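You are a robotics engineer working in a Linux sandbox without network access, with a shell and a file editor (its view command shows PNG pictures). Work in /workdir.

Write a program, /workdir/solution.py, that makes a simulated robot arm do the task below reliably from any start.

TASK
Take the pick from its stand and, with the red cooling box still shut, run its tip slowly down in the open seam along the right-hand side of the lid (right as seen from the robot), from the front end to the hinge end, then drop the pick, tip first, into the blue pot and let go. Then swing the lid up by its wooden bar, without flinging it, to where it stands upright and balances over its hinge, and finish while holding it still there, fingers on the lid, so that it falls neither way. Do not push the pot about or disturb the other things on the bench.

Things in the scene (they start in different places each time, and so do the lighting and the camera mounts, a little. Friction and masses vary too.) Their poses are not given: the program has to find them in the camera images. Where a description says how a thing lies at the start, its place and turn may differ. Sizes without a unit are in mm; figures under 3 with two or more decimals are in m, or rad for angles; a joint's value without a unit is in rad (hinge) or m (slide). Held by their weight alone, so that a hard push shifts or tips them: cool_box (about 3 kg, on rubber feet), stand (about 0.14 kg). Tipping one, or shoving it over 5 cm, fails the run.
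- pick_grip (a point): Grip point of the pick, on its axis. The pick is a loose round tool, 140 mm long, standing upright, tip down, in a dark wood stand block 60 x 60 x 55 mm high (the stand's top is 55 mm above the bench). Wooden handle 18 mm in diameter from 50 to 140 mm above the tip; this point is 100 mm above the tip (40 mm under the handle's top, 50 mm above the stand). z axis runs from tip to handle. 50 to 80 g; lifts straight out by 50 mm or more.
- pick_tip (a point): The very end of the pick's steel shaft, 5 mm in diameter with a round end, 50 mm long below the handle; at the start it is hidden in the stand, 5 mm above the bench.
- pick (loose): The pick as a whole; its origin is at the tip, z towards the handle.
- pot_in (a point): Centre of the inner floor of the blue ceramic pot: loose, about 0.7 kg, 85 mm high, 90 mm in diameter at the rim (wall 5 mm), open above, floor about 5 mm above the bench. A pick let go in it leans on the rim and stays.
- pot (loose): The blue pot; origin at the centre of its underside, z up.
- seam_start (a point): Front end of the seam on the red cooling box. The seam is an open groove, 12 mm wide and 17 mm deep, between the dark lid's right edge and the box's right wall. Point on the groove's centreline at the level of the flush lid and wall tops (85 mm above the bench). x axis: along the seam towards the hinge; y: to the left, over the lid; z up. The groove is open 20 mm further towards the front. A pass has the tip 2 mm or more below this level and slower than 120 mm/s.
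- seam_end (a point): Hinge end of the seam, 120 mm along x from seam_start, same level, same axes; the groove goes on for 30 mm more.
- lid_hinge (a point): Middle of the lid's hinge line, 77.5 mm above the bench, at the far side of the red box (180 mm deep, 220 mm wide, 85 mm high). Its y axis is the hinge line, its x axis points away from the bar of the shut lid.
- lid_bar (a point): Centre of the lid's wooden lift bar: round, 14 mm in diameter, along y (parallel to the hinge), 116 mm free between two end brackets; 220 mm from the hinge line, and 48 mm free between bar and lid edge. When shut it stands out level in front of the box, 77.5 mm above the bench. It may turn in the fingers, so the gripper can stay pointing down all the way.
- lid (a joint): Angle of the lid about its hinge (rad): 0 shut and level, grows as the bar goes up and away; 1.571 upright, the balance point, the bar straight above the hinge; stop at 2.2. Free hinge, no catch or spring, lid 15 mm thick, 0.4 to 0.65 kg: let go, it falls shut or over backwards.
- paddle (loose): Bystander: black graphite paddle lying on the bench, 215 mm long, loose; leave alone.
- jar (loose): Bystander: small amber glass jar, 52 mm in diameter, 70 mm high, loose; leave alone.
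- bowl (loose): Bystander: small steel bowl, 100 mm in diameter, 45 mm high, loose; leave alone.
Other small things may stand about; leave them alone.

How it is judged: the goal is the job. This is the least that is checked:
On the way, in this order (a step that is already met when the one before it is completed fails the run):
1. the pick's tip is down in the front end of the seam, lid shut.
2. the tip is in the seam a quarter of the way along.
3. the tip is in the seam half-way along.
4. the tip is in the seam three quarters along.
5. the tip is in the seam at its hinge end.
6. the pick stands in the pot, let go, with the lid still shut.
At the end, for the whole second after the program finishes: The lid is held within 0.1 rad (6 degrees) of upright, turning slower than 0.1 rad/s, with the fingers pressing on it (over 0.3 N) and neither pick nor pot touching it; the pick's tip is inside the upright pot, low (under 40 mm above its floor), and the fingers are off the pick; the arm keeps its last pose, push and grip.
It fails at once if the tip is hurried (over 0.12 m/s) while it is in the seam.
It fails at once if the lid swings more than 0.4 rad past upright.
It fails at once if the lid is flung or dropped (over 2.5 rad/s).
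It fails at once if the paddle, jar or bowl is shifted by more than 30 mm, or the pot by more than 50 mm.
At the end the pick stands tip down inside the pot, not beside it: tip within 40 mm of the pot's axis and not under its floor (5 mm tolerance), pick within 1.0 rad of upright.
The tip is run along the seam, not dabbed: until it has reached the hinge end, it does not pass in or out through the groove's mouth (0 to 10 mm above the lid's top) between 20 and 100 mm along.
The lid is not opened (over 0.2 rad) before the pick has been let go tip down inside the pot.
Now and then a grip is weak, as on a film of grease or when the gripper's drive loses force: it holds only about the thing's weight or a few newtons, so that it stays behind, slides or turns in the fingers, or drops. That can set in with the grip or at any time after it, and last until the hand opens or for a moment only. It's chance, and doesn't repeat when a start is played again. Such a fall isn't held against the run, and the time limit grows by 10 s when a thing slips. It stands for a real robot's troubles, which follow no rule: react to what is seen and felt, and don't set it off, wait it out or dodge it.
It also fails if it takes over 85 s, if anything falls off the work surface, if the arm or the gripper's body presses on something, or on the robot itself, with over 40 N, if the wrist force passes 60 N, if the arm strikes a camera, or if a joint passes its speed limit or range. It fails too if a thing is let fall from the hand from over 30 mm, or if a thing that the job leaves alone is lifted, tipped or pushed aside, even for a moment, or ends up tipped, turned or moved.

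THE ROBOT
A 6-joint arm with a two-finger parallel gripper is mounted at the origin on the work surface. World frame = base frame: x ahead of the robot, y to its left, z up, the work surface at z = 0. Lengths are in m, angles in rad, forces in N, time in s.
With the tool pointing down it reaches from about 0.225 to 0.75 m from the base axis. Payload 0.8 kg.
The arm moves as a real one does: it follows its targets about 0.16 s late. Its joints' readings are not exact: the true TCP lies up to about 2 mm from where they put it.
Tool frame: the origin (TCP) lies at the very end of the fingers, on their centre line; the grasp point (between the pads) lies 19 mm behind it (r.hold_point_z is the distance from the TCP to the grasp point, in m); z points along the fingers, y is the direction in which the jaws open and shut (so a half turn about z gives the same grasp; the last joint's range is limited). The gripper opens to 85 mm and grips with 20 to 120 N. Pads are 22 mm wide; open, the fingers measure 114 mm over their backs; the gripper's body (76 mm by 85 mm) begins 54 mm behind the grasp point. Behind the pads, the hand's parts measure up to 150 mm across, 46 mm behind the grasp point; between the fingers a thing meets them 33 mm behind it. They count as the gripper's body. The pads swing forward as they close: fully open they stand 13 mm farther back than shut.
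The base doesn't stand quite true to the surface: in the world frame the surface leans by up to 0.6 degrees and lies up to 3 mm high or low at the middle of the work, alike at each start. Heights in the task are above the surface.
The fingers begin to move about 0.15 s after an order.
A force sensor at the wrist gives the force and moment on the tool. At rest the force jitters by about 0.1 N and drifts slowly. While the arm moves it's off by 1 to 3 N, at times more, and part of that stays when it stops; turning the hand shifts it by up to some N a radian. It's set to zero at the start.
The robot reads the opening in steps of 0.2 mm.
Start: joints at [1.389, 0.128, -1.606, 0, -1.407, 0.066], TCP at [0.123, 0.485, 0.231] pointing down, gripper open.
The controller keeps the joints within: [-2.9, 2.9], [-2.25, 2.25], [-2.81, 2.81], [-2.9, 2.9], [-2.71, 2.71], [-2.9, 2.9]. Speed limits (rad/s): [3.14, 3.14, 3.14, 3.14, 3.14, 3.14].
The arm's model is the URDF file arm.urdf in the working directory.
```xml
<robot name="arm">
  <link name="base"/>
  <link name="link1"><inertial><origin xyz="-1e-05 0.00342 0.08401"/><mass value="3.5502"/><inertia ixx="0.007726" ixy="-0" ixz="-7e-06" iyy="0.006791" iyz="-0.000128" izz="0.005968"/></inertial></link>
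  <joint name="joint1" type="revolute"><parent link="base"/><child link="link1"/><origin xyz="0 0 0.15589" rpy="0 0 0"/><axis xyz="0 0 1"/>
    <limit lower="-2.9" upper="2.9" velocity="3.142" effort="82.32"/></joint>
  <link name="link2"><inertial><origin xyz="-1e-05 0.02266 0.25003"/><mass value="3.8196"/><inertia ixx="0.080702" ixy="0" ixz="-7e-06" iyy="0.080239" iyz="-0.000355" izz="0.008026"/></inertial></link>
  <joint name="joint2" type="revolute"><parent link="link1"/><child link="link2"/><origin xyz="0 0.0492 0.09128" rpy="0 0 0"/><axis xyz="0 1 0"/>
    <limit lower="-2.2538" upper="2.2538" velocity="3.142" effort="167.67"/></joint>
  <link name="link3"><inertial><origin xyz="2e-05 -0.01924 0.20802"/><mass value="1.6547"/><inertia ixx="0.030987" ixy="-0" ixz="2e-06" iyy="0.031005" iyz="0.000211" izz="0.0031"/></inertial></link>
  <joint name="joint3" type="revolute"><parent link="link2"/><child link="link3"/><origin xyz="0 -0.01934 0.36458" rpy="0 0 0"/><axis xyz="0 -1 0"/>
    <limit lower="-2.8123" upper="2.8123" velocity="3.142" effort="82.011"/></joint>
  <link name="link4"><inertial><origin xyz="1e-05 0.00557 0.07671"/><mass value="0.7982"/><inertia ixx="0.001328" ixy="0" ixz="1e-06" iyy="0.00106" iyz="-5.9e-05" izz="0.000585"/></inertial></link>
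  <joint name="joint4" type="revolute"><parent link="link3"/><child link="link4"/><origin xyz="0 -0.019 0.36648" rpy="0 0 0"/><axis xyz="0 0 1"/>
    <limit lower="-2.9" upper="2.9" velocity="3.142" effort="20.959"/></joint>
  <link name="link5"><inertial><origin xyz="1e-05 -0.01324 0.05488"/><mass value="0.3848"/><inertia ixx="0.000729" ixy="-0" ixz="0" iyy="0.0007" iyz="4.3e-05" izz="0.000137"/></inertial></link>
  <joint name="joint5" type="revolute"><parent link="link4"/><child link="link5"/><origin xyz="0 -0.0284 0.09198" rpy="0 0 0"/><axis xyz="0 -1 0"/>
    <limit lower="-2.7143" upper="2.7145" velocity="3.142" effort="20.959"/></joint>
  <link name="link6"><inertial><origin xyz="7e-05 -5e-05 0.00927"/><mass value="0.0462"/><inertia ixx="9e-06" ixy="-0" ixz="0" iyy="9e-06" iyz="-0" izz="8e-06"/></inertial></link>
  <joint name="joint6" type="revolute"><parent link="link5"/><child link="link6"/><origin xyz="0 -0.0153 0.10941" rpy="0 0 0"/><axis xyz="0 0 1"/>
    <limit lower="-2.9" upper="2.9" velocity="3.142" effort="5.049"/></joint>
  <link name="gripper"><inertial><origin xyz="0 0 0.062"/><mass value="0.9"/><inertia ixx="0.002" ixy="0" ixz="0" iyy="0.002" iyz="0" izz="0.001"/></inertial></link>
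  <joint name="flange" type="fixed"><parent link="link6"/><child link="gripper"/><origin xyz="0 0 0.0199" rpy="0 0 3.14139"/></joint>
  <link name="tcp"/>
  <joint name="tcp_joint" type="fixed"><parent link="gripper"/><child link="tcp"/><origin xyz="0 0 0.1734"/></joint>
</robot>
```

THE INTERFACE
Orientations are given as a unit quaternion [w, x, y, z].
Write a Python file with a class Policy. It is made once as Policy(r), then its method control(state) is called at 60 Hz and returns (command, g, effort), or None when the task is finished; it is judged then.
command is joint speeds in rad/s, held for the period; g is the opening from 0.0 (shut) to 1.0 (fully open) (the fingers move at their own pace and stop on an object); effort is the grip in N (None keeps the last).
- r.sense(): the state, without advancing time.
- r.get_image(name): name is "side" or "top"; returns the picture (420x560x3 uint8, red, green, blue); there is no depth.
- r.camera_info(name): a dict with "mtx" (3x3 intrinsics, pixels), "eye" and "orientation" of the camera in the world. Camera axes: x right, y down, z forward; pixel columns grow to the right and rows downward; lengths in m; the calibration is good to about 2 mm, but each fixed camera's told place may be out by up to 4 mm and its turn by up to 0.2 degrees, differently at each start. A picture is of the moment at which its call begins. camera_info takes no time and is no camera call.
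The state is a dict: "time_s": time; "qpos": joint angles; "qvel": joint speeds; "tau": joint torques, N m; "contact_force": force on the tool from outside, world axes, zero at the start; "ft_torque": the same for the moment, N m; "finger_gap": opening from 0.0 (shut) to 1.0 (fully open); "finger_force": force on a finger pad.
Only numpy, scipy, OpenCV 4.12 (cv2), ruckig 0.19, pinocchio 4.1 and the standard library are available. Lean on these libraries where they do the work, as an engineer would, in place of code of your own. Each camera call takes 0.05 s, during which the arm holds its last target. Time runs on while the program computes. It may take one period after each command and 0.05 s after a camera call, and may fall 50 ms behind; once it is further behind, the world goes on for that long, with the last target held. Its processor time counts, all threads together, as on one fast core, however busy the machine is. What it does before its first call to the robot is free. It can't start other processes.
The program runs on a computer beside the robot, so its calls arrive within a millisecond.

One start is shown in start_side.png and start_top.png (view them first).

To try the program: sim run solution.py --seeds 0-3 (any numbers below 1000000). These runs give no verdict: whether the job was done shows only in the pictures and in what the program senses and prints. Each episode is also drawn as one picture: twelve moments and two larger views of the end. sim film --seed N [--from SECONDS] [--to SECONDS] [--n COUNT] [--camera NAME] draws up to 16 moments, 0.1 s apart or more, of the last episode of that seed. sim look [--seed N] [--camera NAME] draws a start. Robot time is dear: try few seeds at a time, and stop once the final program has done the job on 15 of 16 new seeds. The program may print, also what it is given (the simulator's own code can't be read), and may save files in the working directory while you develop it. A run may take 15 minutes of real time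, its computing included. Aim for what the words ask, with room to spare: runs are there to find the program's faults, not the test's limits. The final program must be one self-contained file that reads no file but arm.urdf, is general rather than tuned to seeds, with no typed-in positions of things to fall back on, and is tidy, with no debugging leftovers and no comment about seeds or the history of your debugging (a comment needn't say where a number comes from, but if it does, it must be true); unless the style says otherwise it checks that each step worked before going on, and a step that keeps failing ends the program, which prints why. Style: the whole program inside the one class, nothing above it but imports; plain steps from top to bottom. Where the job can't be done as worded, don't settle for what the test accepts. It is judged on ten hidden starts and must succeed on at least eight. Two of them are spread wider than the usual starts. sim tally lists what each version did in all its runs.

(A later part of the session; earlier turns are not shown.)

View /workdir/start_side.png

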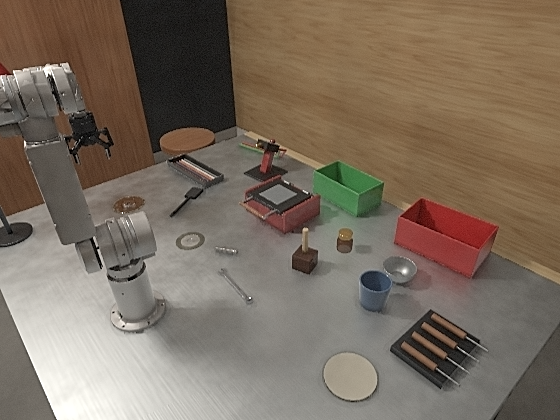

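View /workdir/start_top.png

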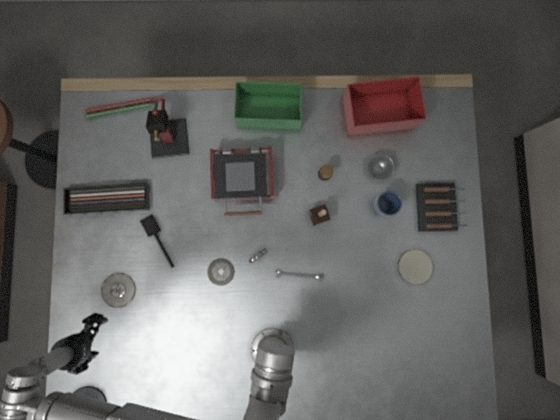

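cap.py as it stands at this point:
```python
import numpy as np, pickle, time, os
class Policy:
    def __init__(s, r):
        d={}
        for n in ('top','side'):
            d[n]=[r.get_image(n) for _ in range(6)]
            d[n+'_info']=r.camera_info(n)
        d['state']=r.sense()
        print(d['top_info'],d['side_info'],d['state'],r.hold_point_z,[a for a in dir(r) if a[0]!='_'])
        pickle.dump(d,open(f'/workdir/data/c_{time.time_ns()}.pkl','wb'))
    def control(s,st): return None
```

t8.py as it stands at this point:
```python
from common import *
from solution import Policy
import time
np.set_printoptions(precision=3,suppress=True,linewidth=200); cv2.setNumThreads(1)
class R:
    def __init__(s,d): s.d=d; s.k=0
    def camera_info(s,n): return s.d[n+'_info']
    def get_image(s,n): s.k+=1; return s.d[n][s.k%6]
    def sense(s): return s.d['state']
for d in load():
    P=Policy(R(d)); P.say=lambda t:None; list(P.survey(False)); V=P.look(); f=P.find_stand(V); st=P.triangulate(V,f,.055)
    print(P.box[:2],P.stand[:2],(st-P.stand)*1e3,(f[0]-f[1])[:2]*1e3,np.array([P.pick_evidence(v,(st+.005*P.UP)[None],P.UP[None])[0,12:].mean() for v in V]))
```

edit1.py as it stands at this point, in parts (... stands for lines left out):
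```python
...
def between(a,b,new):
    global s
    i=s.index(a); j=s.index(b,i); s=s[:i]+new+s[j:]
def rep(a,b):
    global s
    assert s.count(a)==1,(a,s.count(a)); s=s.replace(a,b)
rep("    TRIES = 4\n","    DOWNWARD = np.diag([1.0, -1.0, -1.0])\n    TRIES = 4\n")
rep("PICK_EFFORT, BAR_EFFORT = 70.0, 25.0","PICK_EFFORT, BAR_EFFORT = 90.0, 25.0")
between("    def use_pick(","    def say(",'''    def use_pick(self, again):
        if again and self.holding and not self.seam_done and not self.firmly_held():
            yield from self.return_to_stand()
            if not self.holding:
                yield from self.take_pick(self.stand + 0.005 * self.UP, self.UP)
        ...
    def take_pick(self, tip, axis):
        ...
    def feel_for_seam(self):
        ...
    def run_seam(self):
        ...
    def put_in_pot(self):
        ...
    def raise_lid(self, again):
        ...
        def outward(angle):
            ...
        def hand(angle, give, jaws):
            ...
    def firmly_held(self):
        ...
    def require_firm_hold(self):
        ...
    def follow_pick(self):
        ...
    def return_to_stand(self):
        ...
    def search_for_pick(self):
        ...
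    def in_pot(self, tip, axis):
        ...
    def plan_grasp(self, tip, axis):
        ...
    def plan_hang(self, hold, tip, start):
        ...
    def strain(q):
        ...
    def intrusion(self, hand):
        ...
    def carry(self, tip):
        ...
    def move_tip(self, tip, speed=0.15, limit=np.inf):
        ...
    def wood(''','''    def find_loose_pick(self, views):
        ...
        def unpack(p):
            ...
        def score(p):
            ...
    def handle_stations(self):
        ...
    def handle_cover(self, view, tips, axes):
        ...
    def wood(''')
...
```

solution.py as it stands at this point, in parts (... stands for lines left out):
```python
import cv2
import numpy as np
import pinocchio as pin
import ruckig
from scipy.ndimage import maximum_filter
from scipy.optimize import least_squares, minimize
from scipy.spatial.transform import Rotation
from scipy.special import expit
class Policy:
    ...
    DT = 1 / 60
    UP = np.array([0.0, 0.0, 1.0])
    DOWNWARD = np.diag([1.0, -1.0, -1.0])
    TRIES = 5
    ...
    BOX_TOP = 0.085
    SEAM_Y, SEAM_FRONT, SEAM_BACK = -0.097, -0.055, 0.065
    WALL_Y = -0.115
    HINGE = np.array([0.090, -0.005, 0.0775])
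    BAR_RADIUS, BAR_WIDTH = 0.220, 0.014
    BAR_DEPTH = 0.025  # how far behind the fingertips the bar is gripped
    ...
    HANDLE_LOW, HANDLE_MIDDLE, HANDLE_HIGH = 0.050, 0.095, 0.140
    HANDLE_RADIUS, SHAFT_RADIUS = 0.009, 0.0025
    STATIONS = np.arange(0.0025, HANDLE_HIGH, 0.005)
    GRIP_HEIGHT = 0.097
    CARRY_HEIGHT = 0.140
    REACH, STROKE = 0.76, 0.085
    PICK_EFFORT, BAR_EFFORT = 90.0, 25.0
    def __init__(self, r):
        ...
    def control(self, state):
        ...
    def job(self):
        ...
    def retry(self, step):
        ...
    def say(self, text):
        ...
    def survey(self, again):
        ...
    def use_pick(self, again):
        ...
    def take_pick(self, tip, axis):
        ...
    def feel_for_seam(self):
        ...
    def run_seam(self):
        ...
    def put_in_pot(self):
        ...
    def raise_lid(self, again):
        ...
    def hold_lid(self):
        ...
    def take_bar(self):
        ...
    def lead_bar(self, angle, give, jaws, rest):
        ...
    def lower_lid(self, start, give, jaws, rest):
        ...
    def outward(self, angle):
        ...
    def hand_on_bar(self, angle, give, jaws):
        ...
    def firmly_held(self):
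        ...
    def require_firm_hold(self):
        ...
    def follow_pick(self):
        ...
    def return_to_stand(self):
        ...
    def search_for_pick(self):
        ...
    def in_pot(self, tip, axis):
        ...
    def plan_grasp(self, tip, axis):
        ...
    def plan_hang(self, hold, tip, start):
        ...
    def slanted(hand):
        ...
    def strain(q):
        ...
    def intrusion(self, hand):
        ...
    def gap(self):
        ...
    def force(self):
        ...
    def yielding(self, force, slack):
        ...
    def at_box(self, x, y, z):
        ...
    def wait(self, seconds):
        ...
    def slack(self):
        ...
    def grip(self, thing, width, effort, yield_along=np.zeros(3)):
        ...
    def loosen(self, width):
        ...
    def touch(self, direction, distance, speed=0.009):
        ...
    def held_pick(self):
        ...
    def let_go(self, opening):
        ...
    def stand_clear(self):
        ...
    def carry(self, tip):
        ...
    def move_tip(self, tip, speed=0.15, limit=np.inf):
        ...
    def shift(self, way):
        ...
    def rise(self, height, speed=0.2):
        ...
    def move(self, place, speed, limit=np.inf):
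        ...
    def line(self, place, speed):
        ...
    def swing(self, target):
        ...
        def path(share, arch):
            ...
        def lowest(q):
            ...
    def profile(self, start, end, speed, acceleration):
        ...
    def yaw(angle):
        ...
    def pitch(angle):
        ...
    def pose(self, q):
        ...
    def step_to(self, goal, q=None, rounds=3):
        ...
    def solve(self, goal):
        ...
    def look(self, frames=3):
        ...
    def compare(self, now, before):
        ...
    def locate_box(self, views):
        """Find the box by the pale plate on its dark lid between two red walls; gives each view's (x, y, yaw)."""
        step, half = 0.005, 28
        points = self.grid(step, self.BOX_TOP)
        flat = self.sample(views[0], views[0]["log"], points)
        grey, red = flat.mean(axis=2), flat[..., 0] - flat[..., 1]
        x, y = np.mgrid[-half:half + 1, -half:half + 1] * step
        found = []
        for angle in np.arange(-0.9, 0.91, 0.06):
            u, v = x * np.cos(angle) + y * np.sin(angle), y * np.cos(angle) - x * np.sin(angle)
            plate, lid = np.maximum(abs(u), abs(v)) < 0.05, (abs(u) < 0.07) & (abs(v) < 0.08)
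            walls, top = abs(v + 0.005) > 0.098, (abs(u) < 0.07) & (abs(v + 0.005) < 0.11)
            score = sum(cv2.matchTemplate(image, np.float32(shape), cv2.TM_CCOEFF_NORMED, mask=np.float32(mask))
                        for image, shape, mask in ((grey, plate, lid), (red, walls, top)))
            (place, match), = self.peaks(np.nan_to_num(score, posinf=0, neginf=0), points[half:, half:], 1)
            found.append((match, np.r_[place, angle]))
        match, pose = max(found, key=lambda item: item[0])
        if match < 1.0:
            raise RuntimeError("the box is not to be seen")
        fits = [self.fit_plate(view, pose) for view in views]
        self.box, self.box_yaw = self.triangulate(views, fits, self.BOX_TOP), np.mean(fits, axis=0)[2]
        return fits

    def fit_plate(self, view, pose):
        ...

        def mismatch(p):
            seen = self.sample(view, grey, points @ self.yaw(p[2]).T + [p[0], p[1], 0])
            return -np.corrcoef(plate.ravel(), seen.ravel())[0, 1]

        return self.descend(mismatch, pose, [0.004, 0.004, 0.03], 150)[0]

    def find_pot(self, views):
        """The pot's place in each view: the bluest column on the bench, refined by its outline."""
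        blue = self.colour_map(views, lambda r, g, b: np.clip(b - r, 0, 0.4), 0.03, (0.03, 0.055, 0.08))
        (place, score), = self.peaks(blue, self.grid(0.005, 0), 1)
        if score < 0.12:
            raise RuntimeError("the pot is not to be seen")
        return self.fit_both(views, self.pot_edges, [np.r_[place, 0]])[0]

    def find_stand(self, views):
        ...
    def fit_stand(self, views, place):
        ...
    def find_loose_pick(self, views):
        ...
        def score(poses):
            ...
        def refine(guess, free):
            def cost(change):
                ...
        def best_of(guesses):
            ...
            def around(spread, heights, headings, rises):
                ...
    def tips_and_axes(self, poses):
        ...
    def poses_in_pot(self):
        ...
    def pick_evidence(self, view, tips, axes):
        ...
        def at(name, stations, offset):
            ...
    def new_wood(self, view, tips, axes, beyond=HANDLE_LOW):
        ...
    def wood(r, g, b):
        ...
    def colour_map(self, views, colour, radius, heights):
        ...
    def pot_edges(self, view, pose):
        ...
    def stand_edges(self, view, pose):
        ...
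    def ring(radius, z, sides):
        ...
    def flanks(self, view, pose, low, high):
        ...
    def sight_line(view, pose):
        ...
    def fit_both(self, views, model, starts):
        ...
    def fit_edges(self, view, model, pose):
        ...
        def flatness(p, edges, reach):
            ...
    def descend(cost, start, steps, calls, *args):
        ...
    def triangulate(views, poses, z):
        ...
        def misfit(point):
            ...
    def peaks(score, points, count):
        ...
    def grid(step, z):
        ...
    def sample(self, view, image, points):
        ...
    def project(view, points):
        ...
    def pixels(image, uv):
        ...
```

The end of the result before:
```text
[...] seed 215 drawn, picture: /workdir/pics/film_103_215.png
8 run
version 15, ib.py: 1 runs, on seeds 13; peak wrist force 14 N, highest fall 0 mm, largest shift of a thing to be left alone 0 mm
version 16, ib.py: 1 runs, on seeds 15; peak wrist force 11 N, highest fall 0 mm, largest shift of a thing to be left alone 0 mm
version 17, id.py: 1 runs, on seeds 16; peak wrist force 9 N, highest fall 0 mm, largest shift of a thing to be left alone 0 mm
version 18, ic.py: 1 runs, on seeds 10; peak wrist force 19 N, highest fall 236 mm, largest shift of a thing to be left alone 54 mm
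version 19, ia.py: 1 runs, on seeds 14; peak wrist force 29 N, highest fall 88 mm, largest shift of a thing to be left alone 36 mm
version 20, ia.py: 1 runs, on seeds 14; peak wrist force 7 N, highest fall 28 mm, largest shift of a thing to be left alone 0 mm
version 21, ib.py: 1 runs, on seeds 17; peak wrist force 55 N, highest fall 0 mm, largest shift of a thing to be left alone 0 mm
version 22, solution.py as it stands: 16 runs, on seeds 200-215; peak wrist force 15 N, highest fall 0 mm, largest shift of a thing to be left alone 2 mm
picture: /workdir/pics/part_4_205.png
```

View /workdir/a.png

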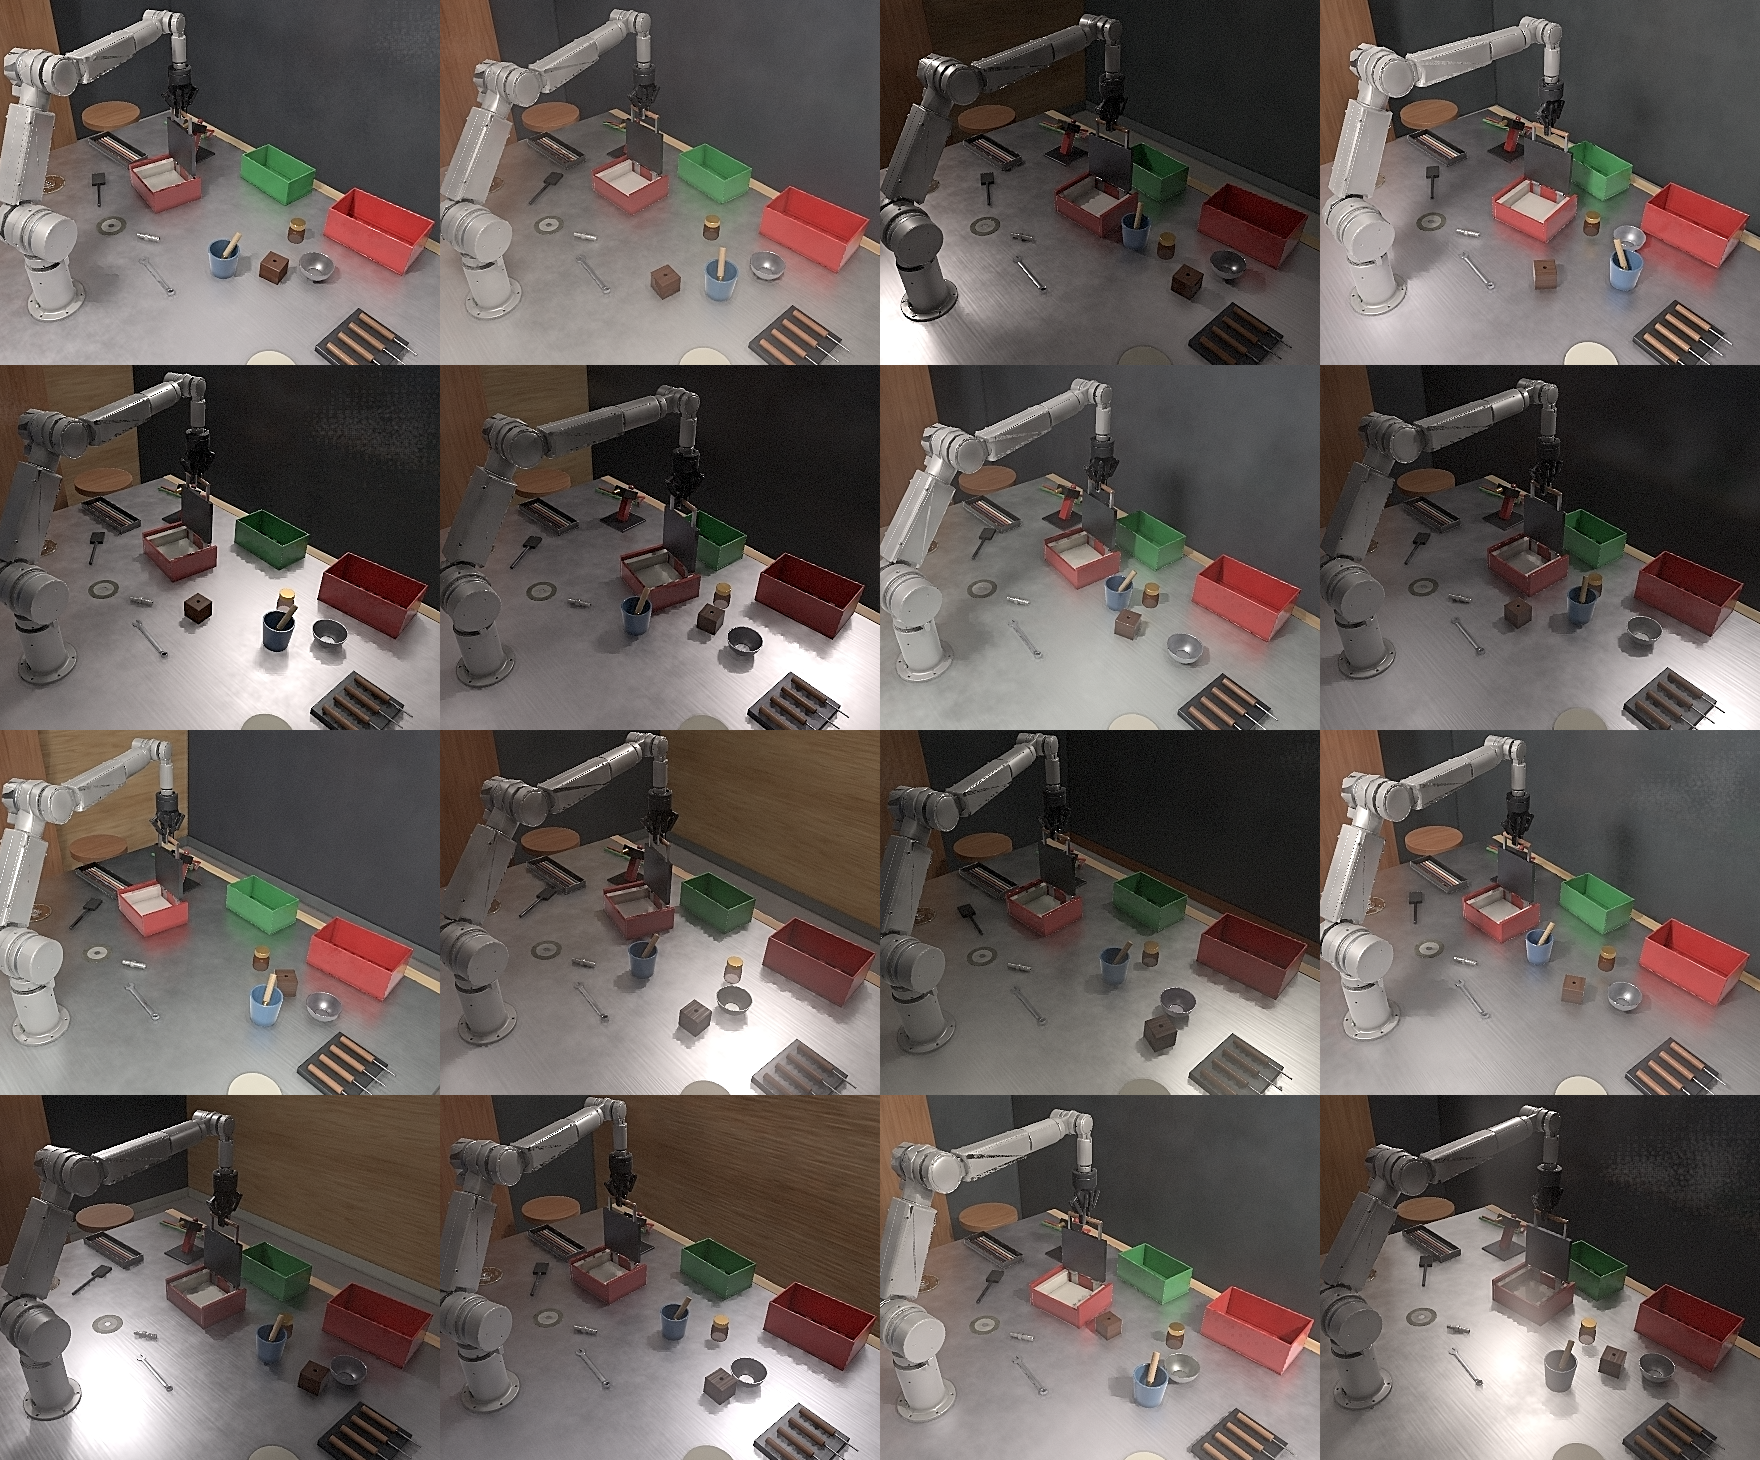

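```bash
cd /workdir; sim run cap.py --seeds 215 | grep -c ran; cat > t13.py <<'E'
exec(open('t8.py').read().split("for d in load")[0])
from multiprocessing import Pool
def one(d):
    P=Policy(R(d)); V=P.look(); C=[]; de=P.descend
    def spy(*a): o=de(*a); C.append(-o[1]); return o
    P.descend=spy; f=P.locate_box(V); c=list(C); s=P.find_stand(V); p=P.find_pot(V)
    return '%.2f %.2f'%(c[1],c[0]),(f[1]-f[0])*1e3,(s[1]-s[0])[:2]*1e3,(p[1]-p[0])[:2]*1e3
D=load()
for k,o in enumerate(Pool(4).map(one,D)): print(k,*o)
d=D[-1]; cv2.imwrite('a.png',np.hstack([cv2.resize(np.mean(d[n],0).astype(np.uint8)[140:300,200:430,::-1],None,fx=4,fy=4,interpolation=cv2.INTER_CUBIC) for n in('top','side')]))
E
python3 t13.py > t13.out; sort -k2 -n t13.out | head -12; sort -k3 -n t13.out | head -4
```

View /workdir/a.png

```text
1
38 0.46 0.97 [ 17.87  -34.848  -6.144] [3.04  5.609] [ 6.592 10.2  ]
64 0.60 0.91 [ -11.877   10.534 -150.56 ] [10.195  3.981] [6.621 3.841]
45 0.81 0.87 [11.61   0.506  2.65 ] [ 8.22  -4.046] [ 5.661 -5.483]
5 0.83 0.96 [4.187 5.173 8.687] [1.802 4.079] [1.404 1.959]
47 0.88 0.95 [ 8.259 11.108 -2.505] [4.826 8.378] [4.393 7.756]
22 0.90 0.96 [9.133 6.895 9.544] [5.498 3.035] [3.366 1.055]
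28 0.90 0.68 [-0.038 -6.881  4.367] [-1.785 -9.215] [ 2.362 -6.496]
62 0.91 0.93 [-4.047  0.092 -5.739] [-5.567 -1.936] [-7.398 -3.425]
46 0.92 0.96 [2.858 0.959 4.651] [ 0.084 -3.351] [5.759 3.385]
3 0.93 0.98 [ 8.832  9.063 -1.934] [6.068 3.347] [ 8.547 11.914]
53 0.94 0.98 [ 1.747 -1.511  6.684] [ 0.685 -2.396] [5.18  3.652]
56 0.94 0.93 [-0.325 12.188 -6.206] [-3.316  6.992] [-0.194 10.02 ]
28 0.90 0.68 [-0.038 -6.881  4.367] [-1.785 -9.215] [ 2.362 -6.496]
32 0.96 0.71 [ 9.758  8.745 -9.63 ] [7.374 5.808] [3.729 2.714]
21 0.95 0.76 [-6.792 -6.149 -9.263] [-7.77  -5.227] [-7.025 -7.647]
50 0.97 0.80 [ 6.669  1.487 -8.889] [-0.227  1.529] [4.4   5.801]
```

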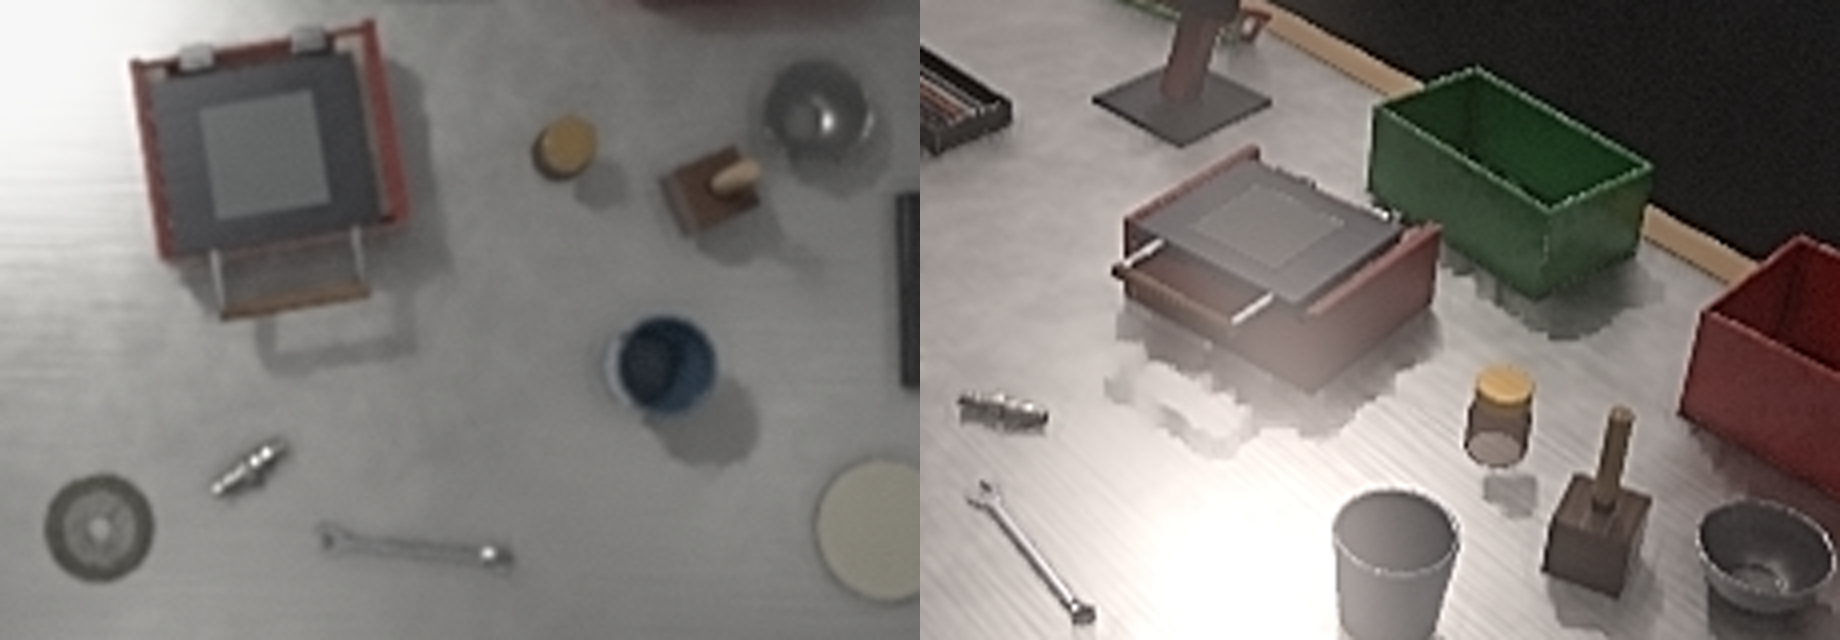

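```bash
cd /workdir; cat > edit13.py <<'E'
exec(open('edit1.py').read().split('rep("    TRIES')[0])
between("        fits = [self.fit_plate(view, pose)","    def find_pot(",'''        fits, likeness = zip(*(self.fit_plate(view, pose) for view in views))
        apart = fits[0] - fits[1]
        if min(likeness) < 0.6 or np.linalg.norm(apart[:2]) > 0.02 or abs(apart[2]) > 0.025:
            # Glare can wash the plate out in one view; then only the clearer view counts.
            fits = 2 * [fits[np.argmax(likeness)]]
        self.box, self.box_yaw = self.triangulate(views, fits, self.BOX_TOP), np.mean(fits, axis=0)[2]
        return fits

    def fit_plate(self, view, pose):
        """Match the lid's plate, leaving out any even slope of the light; gives (pose, correlation)."""
        u, v = np.mgrid[-0.064:0.0641:0.002, -0.064:0.0641:0.002]
        points = np.dstack([u, v, np.full_like(u, self.BOX_TOP)])
        plate = expit((0.0505 - abs(u)) / 0.0015) * expit((0.0505 - abs(v)) / 0.0015)

        def mismatch(p):
            seen = self.sample(view, view["grey"], points @ self.yaw(p[2]).T + [p[0], p[1], 0])
            seen = seen - sum(w * (w * seen).sum() / (w * w).sum() for w in (u, v))
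            return -np.corrcoef(plate.ravel(), seen.ravel())[0, 1]

        pose, cost = self.descend(mismatch, pose, [0.004, 0.004, 0.03], 150)
        return pose, -cost

''')
open('solution.py','w').write(s)
E
cp solution.py v22.py; python3 edit13.py; cp t13.out t13.old
sed -i 's/    P.descend=spy; f=/    pk=P.peaks; M=[]; P.peaks=lambda *a:(M.append(pk(*a)) or M[-1])\n    P.descend=spy; f=/; s/c=list(C);/c=list(C); mm=max(m[0][1] for m in M);/; s/%.2f %.2f.%(c\[1\],c\[0\])/%.2f %.2f %.2f'"'"'%(c[1],c[0],mm)/' t13.py
python3 t13.py > t13.out; sort -k2 -n t13.out | head -6; echo; sort -k3 -n t13.out | head -4; echo; sort -k4 -n t13.out | head -3; echo; python3 - <<'E'
import re,numpy as np
A=np.array([[float(x) for x in re.findall(r'-?\d+\.?\d*(?:e-?\d+)?',l)] for l in open('/workdir/t13.out')])
print('yaw diff sd/max',A[:,6].std(),abs(A[:,6]).max(),'pos max',np.hypot(A[:,4],A[:,5]).max(),'single view',(A[:,6]==0).sum(),'stand,pot max',np.hypot(A[:,7],A[:,8]).max(),np.hypot(A[:,9],A[:,10]).max())
E
```

```text
38 0.52 0.99 1.68 [0. 0. 0.] [3.04  5.609] [ 6.592 10.2  ]
64 0.62 0.97 1.62 [0. 0. 0.] [10.195  3.981] [6.621 3.841]
45 0.90 0.97 1.57 [12.401  3.064  4.559] [ 8.22  -4.046] [ 5.661 -5.483]
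62 0.92 0.99 1.66 [-2.944  1.736 -4.958] [-5.567 -1.936] [-7.398 -3.425]
47 0.93 0.98 1.71 [ 8.177 13.079  4.165] [4.826 8.378] [4.393 7.756]
19 0.94 0.99 1.79 [ 4.132  6.797 -0.71 ] [ 0.932 -1.5  ] [ 1.662 -2.043]

32 0.96 0.92 1.48 [10.811  9.499 -3.938] [7.374 5.808] [3.729 2.714]
28 0.94 0.94 1.42 [ 0.444 -4.663 13.058] [-1.785 -9.215] [ 2.362 -6.496]
21 0.96 0.97 1.48 [-5.628 -3.978 -3.31 ] [-7.77  -5.227] [-7.025 -7.647]
45 0.90 0.97 1.57 [12.401  3.064  4.559] [ 8.22  -4.046] [ 5.661 -5.483]

28 0.94 0.94 1.42 [ 0.444 -4.663 13.058] [-1.785 -9.215] [ 2.362 -6.496]
21 0.96 0.97 1.48 [-5.628 -3.978 -3.31 ] [-7.77  -5.227] [-7.025 -7.647]
32 0.96 0.92 1.48 [10.811  9.499 -3.938] [7.374 5.808] [3.729 2.714]

yaw diff sd/max 5.075276289188366 13.058 pos max 15.60442132858505 single view 2 stand,pot max 12.989711698109392 14.662694329488016
```

```bash
cd /workdir; sim run solution.py --seeds 215 | grep -v "lifted\|drawn"; sim run solution.py --seeds 300-307 | grep -v "lifted\|drawn\|printed"
```

```bash
cd /workdir; sim run solution.py --seeds 308-315 | grep -v "lifted\|drawn\|printed"; python3 - <<'E'
import cv2,glob,numpy as np
F=sorted(glob.glob('/workdir/pics/film_*_3[01][0-9].png'),key=lambda f:f[-7:])
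T=[cv2.imread(f)[695:1060,700:1140] for f in F]
cv2.imwrite('/workdir/a.png',np.vstack([np.hstack(T[i:i+4]) for i in range(0,16,4)]))
E
sim tally; awk 'length>120' solution.py; grep -n -i "dbg\|seed\|todo" solution.py
```

View /workdir/a.png

```text
seed 215: ran (47.33 s, 0.85 s of it while the program computed)
  peaks (forces smoothed over 0.04 s; joint_speed as a share of its limit): {'wrist_N': 11.32, 'joint_speed': 0.41}
  printed:
      0.0 s  box at [0.605 0.037] turned 0.175, pot at [ 0.426 -0.31 ], stand at [ 0.587 -0.364]
      6.4 s  the grip is slack; gripping again
     18.1 s  touch corrects the seam by 1.5 mm up, -0.9 mm left
     26.2 s  seam run; its floor felt 16.4 mm down at the hinge end
     34.0 s  pick left in the pot
     46.0 s  done: seam run, pick in the pot, lid held upright
1 run
seed 300: ran (44.79 s, 0.88 s of it while the program computed)
  peaks (forces smoothed over 0.04 s; joint_speed as a share of its limit): {'wrist_N': 14.56, 'joint_speed': 0.41}
      0.0 s  box at [0.57 0.22] turned -0.126, pot at [ 0.353 -0.355], stand at [ 0.622 -0.096]
     16.0 s  touch corrects the seam by 1.1 mm up, -1.2 mm left
     24.1 s  seam run; its floor felt 16.7 mm down at the hinge end
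     32.2 s  pick left in the pot
     43.5 s  done: seam run, pick in the pot, lid held upright
seed 301: ran (44.84 s, 0.97 s of it while the program computed)
  peaks (forces smoothed over 0.04 s; joint_speed as a share of its limit): {'wrist_N': 15.33, 'joint_speed': 0.41}
      0.0 s  box at [0.603 0.128] turned 0.211, pot at [ 0.322 -0.278], stand at [ 0.506 -0.105]
     16.4 s  touch corrects the seam by 1.2 mm up, 2.4 mm left
     24.5 s  seam run; its floor felt 16.4 mm down at the hinge end
     32.5 s  pick left in the pot
     43.5 s  done: seam run, pick in the pot, lid held upright
seed 302: ran (46.8 s, 0.83 s of it while the program computed)
  peaks (forces smoothed over 0.04 s; joint_speed as a share of its limit): {'wrist_N': 11.68, 'joint_speed': 0.41}
      0.0 s  box at [0.598 0.076] turned 0.031, pot at [ 0.517 -0.189], stand at [ 0.433 -0.464]
      6.5 s  the grip is slack; gripping again
     18.7 s  touch corrects the seam by 2.7 mm up, 1.3 mm left
     26.8 s  seam run; its floor felt 16.5 mm down at the hinge end
     34.3 s  pick left in the pot
     45.5 s  done: seam run, pick in the pot, lid held upright
seed 303: ran (47.69 s, 0.84 s of it while the program computed)
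  peaks (forces smoothed over 0.04 s; joint_speed as a share of its limit): {'wrist_N': 13.73, 'joint_speed': 0.41}
      0.0 s  box at [0.524 0.157] turned -0.110, pot at [ 0.558 -0.162], stand at [ 0.467 -0.334]
      6.4 s  the grip is slack; gripping again
      8.1 s  the grip is slack; gripping again
     19.8 s  touch corrects the seam by 2.1 mm up, -2.7 mm left
     27.9 s  seam run; its floor felt 16.6 mm down at the hinge end
     35.4 s  pick left in the pot
     46.4 s  done: seam run, pick in the pot, lid held upright
seed 304: ran (43.68 s, 0.72 s of it while the program computed)
  peaks (forces smoothed over 0.04 s; joint_speed as a share of its limit): {'wrist_N': 12.39, 'joint_speed': 0.41}
      0.0 s  box at [0.589 0.064] turned 0.063, pot at [ 0.418 -0.474], stand at [ 0.558 -0.157]
     15.3 s  touch corrects the seam by 1.0 mm up, -5.4 mm left
     23.4 s  seam run; its floor felt 16.6 mm down at the hinge end
     31.3 s  pick left in the pot
     42.4 s  done: seam run, pick in the pot, lid held upright
seed 305: ran (44.6 s, 0.92 s of it while the program computed)
  peaks (forces smoothed over 0.04 s; joint_speed as a share of its limit): {'wrist_N': 12.35, 'joint_speed': 0.41}
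      0.0 s  box at [0.55  0.147] turned 0.025, pot at [ 0.546 -0.151], stand at [ 0.337 -0.29 ]
     16.7 s  touch corrects the seam by 2.4 mm up, -1.3 mm left
     24.8 s  seam run; its floor felt 16.5 mm down at the hinge end
     32.2 s  pick left in the pot
     43.3 s  done: seam run, pick in the pot, lid held upright
seed 306: ran (45.19 s, 0.82 s of it while the program computed)
  peaks (forces smoothed over 0.04 s; joint_speed as a share of its limit): {'wrist_N': 10.9, 'joint_speed': 0.41}
      0.0 s  box at [0.6   0.033] turned 0.179, pot at [ 0.542 -0.171], stand at [ 0.501 -0.292]
     16.4 s  touch corrects the seam by 1.7 mm up, 0.1 mm left
     24.5 s  seam run; its floor felt 16.5 mm down at the hinge end
     32.1 s  pick left in the pot
     43.9 s  done: seam run, pick in the pot, lid held upright
seed 307: ran (44.31 s, 0.74 s of it while the program computed)
  peaks (forces smoothed over 0.04 s; joint_speed as a share of its limit): {'wrist_N': 12.06, 'joint_speed': 0.41}
      0.0 s  box at [0.581 0.131] turned 0.090, pot at [ 0.47  -0.474], stand at [ 0.433 -0.14 ]
     15.8 s  touch corrects the seam by 1.5 mm up, -2.1 mm left
     23.9 s  seam run; its floor felt 16.4 mm down at the hinge end
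     31.8 s  pick left in the pot
     43.0 s  done: seam run, pick in the pot, lid held upright
8 run
```

```text
seed 308: ran (44.43 s, 0.83 s of it while the program computed)
  peaks (forces smoothed over 0.04 s; joint_speed as a share of its limit): {'wrist_N': 10.07, 'joint_speed': 0.41}
      0.0 s  box at [0.563 0.113] turned -0.001, pot at [ 0.528 -0.23 ], stand at [ 0.416 -0.262]
     16.4 s  touch corrects the seam by 2.0 mm up, -0.7 mm left
     24.6 s  seam run; its floor felt 16.6 mm down at the hinge end
     32.1 s  pick left in the pot
     43.1 s  done: seam run, pick in the pot, lid held upright
seed 309: ran (45.16 s, 0.68 s of it while the program computed)
  peaks (forces smoothed over 0.04 s; joint_speed as a share of its limit): {'wrist_N': 11.71, 'joint_speed': 0.41}
      0.0 s  box at [ 0.622 -0.03 ] turned 0.059, pot at [ 0.575 -0.362], stand at [ 0.401 -0.312]
     16.3 s  touch corrects the seam by 1.8 mm up, -0.1 mm left
     24.4 s  seam run; its floor felt 16.4 mm down at the hinge end
     31.9 s  pick left in the pot
     43.9 s  done: seam run, pick in the pot, lid held upright
seed 310: ran (44.26 s, 0.69 s of it while the program computed)
  peaks (forces smoothed over 0.04 s; joint_speed as a share of its limit): {'wrist_N': 12.31, 'joint_speed': 0.41}
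      0.0 s  box at [0.585 0.11 ] turned 0.087, pot at [ 0.576 -0.131], stand at [ 0.405 -0.306]
     16.2 s  touch corrects the seam by 2.4 mm up, -2.3 mm left
     24.4 s  seam run; its floor felt 16.6 mm down at the hinge end
     31.7 s  pick left in the pot
     43.0 s  done: seam run, pick in the pot, lid held upright
seed 311: ran (44.73 s, 0.92 s of it while the program computed)
  peaks (forces smoothed over 0.04 s; joint_speed as a share of its limit): {'wrist_N': 13.21, 'joint_speed': 0.41}
      0.0 s  box at [0.573 0.033] turned 0.097, pot at [ 0.442 -0.224], stand at [ 0.528 -0.418]
     16.5 s  touch corrects the seam by 2.0 mm up, -1.7 mm left
     24.6 s  seam run; its floor felt 16.5 mm down at the hinge end
     32.2 s  pick left in the pot
     43.4 s  done: seam run, pick in the pot, lid held upright
seed 312: ran (44.92 s, 0.8 s of it while the program computed)
  peaks (forces smoothed over 0.04 s; joint_speed as a share of its limit): {'wrist_N': 8.75, 'joint_speed': 0.41}
      0.0 s  box at [0.585 0.022] turned -0.243, pot at [ 0.552 -0.433], stand at [ 0.426 -0.208]
     16.7 s  touch corrects the seam by 1.1 mm up, 4.4 mm left
     24.8 s  seam run; its floor felt 16.7 mm down at the hinge end
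     32.5 s  pick left in the pot
     43.6 s  done: seam run, pick in the pot, lid held upright
seed 313: ran (43.89 s, 0.79 s of it while the program computed)
  peaks (forces smoothed over 0.04 s; joint_speed as a share of its limit): {'wrist_N': 13.86, 'joint_speed': 0.41}
      0.0 s  box at [0.562 0.081] turned -0.047, pot at [ 0.414 -0.253], stand at [ 0.513 -0.219]
     15.9 s  touch corrects the seam by 1.4 mm up, -3.0 mm left
     24.0 s  seam run; its floor felt 16.6 mm down at the hinge end
     31.6 s  pick left in the pot
     42.6 s  done: seam run, pick in the pot, lid held upright
seed 314: ran (45.32 s, 0.83 s of it while the program computed)
  peaks (forces smoothed over 0.04 s; joint_speed as a share of its limit): {'wrist_N': 13.27, 'joint_speed': 0.41}
      0.0 s  box at [0.578 0.005] turned 0.104, pot at [ 0.378 -0.275], stand at [ 0.568 -0.226]
     16.1 s  touch corrects the seam by 1.0 mm up, -0.6 mm left
     24.2 s  seam run; its floor felt 16.6 mm down at the hinge end
     32.0 s  pick left in the pot
     44.0 s  done: seam run, pick in the pot, lid held upright
seed 315: ran (45.56 s, 0.78 s of it while the program computed)
  peaks (forces smoothed over 0.04 s; joint_speed as a share of its limit): {'wrist_N': 11.66, 'joint_speed': 0.41}
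      0.0 s  box at [ 0.609 -0.056] turned -0.202, pot at [ 0.472 -0.241], stand at [ 0.481 -0.361]
     16.6 s  touch corrects the seam by 1.7 mm up, 2.1 mm left
     24.2 s  seam run; its floor felt 12.6 mm down at the hinge end
     26.1 s  the pick has slid 12 mm and turned 0.00 rad in the fingers
     33.0 s  pick left in the pot
     44.3 s  done: seam run, pick in the pot, lid held upright
8 run
versions 1-11: 78 runs
version 12, ic.py: 1 runs, on seeds 10; peak wrist force 10 N, highest fall 149 mm, largest shift of a thing to be left alone 0 mm
version 13, id.py: 1 runs, on seeds 11; peak wrist force 9 N, highest fall 0 mm, largest shift of a thing to be left alone 0 mm
version 14, ia.py: 1 runs, on seeds 12; peak wrist force 18 N, highest fall 119 mm, largest shift of a thing to be left alone 146 mm
version 15, ib.py: 1 runs, on seeds 13; peak wrist force 14 N, highest fall 0 mm, largest shift of a thing to be left alone 0 mm
version 16, ib.py: 1 runs, on seeds 15; peak wrist force 11 N, highest fall 0 mm, largest shift of a thing to be left alone 0 mm
version 17, id.py: 1 runs, on seeds 16; peak wrist force 9 N, highest fall 0 mm, largest shift of a thing to be left alone 0 mm
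version 18, ic.py: 1 runs, on seeds 10; peak wrist force 19 N, highest fall 236 mm, largest shift of a thing to be left alone 54 mm
version 19, ia.py: 1 runs, on seeds 14; peak wrist force 29 N, highest fall 88 mm, largest shift of a thing to be left alone 36 mm
version 20, ia.py: 1 runs, on seeds 14; peak wrist force 7 N, highest fall 28 mm, largest shift of a thing to be left alone 0 mm
version 21, ib.py: 1 runs, on seeds 17; peak wrist force 55 N, highest fall 0 mm, largest shift of a thing to be left alone 0 mm
version 22, solution.py: 16 runs, on seeds 200-215; peak wrist force 15 N, highest fall 0 mm, largest shift of a thing to be left alone 2 mm
version 23, solution.py as it stands: 17 runs, on seeds 215,300-315; peak wrist force 15 N, highest fall 0 mm, largest shift of a thing to be left alone 3 mm
```

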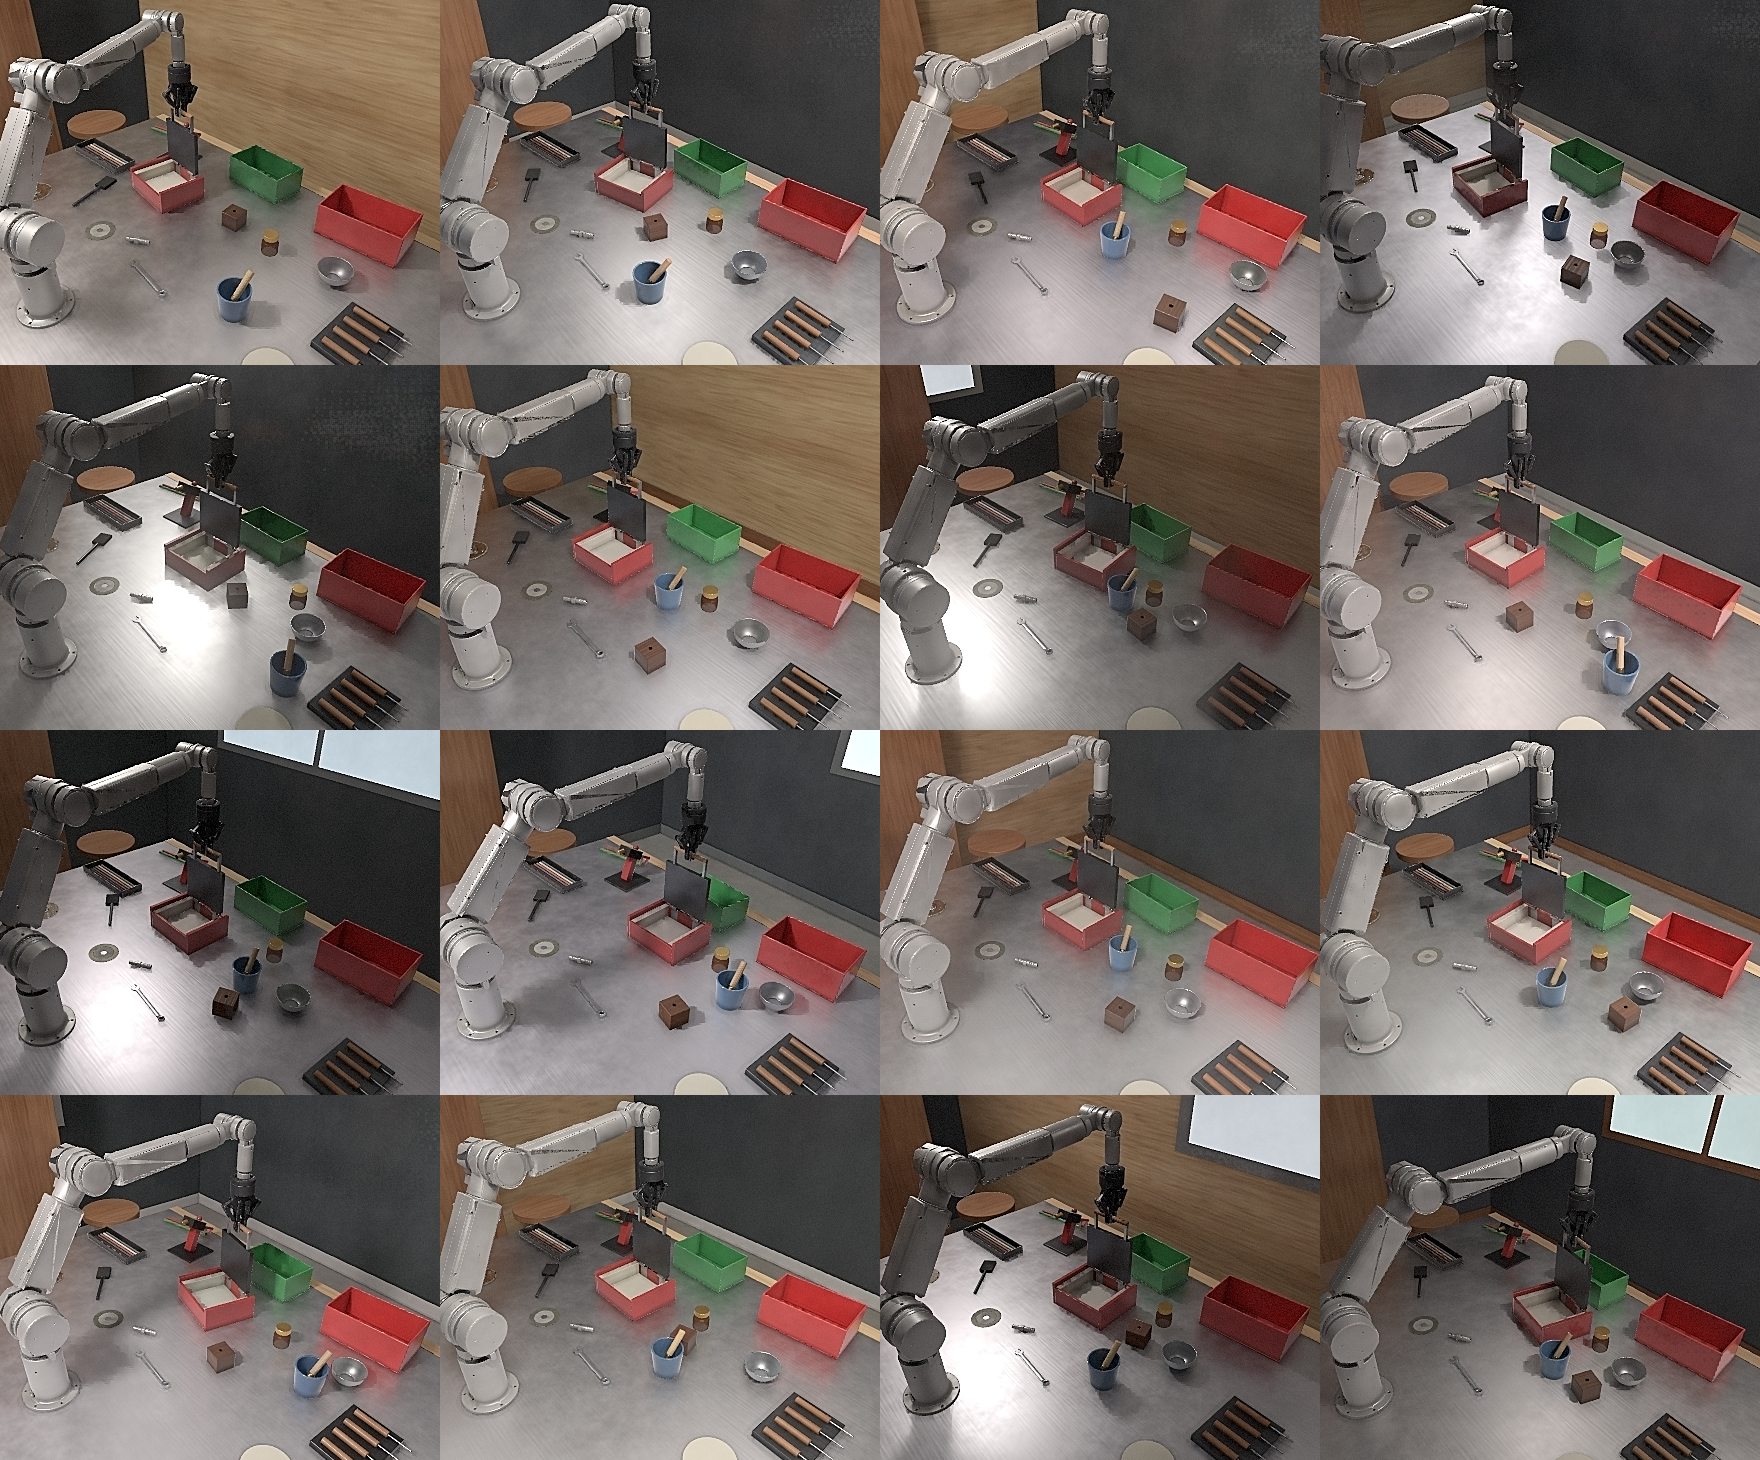

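```bash
cd /workdir; mkdir -p scratch; for f in *; do case $f in solution.py|arm.urdf|start_*.png|pics|scratch) ;; *) mv $f scratch/;; esac; done; ls; sim tally | tail -1
```

```text
arm.urdf
pics
scratch
solution.py
start_side.png
start_top.png
version 23, solution.py as it stands: 17 runs, on seeds 215,300-315; peak wrist force 15 N, highest fall 0 mm, largest shift of a thing to be left alone 3 mm
```

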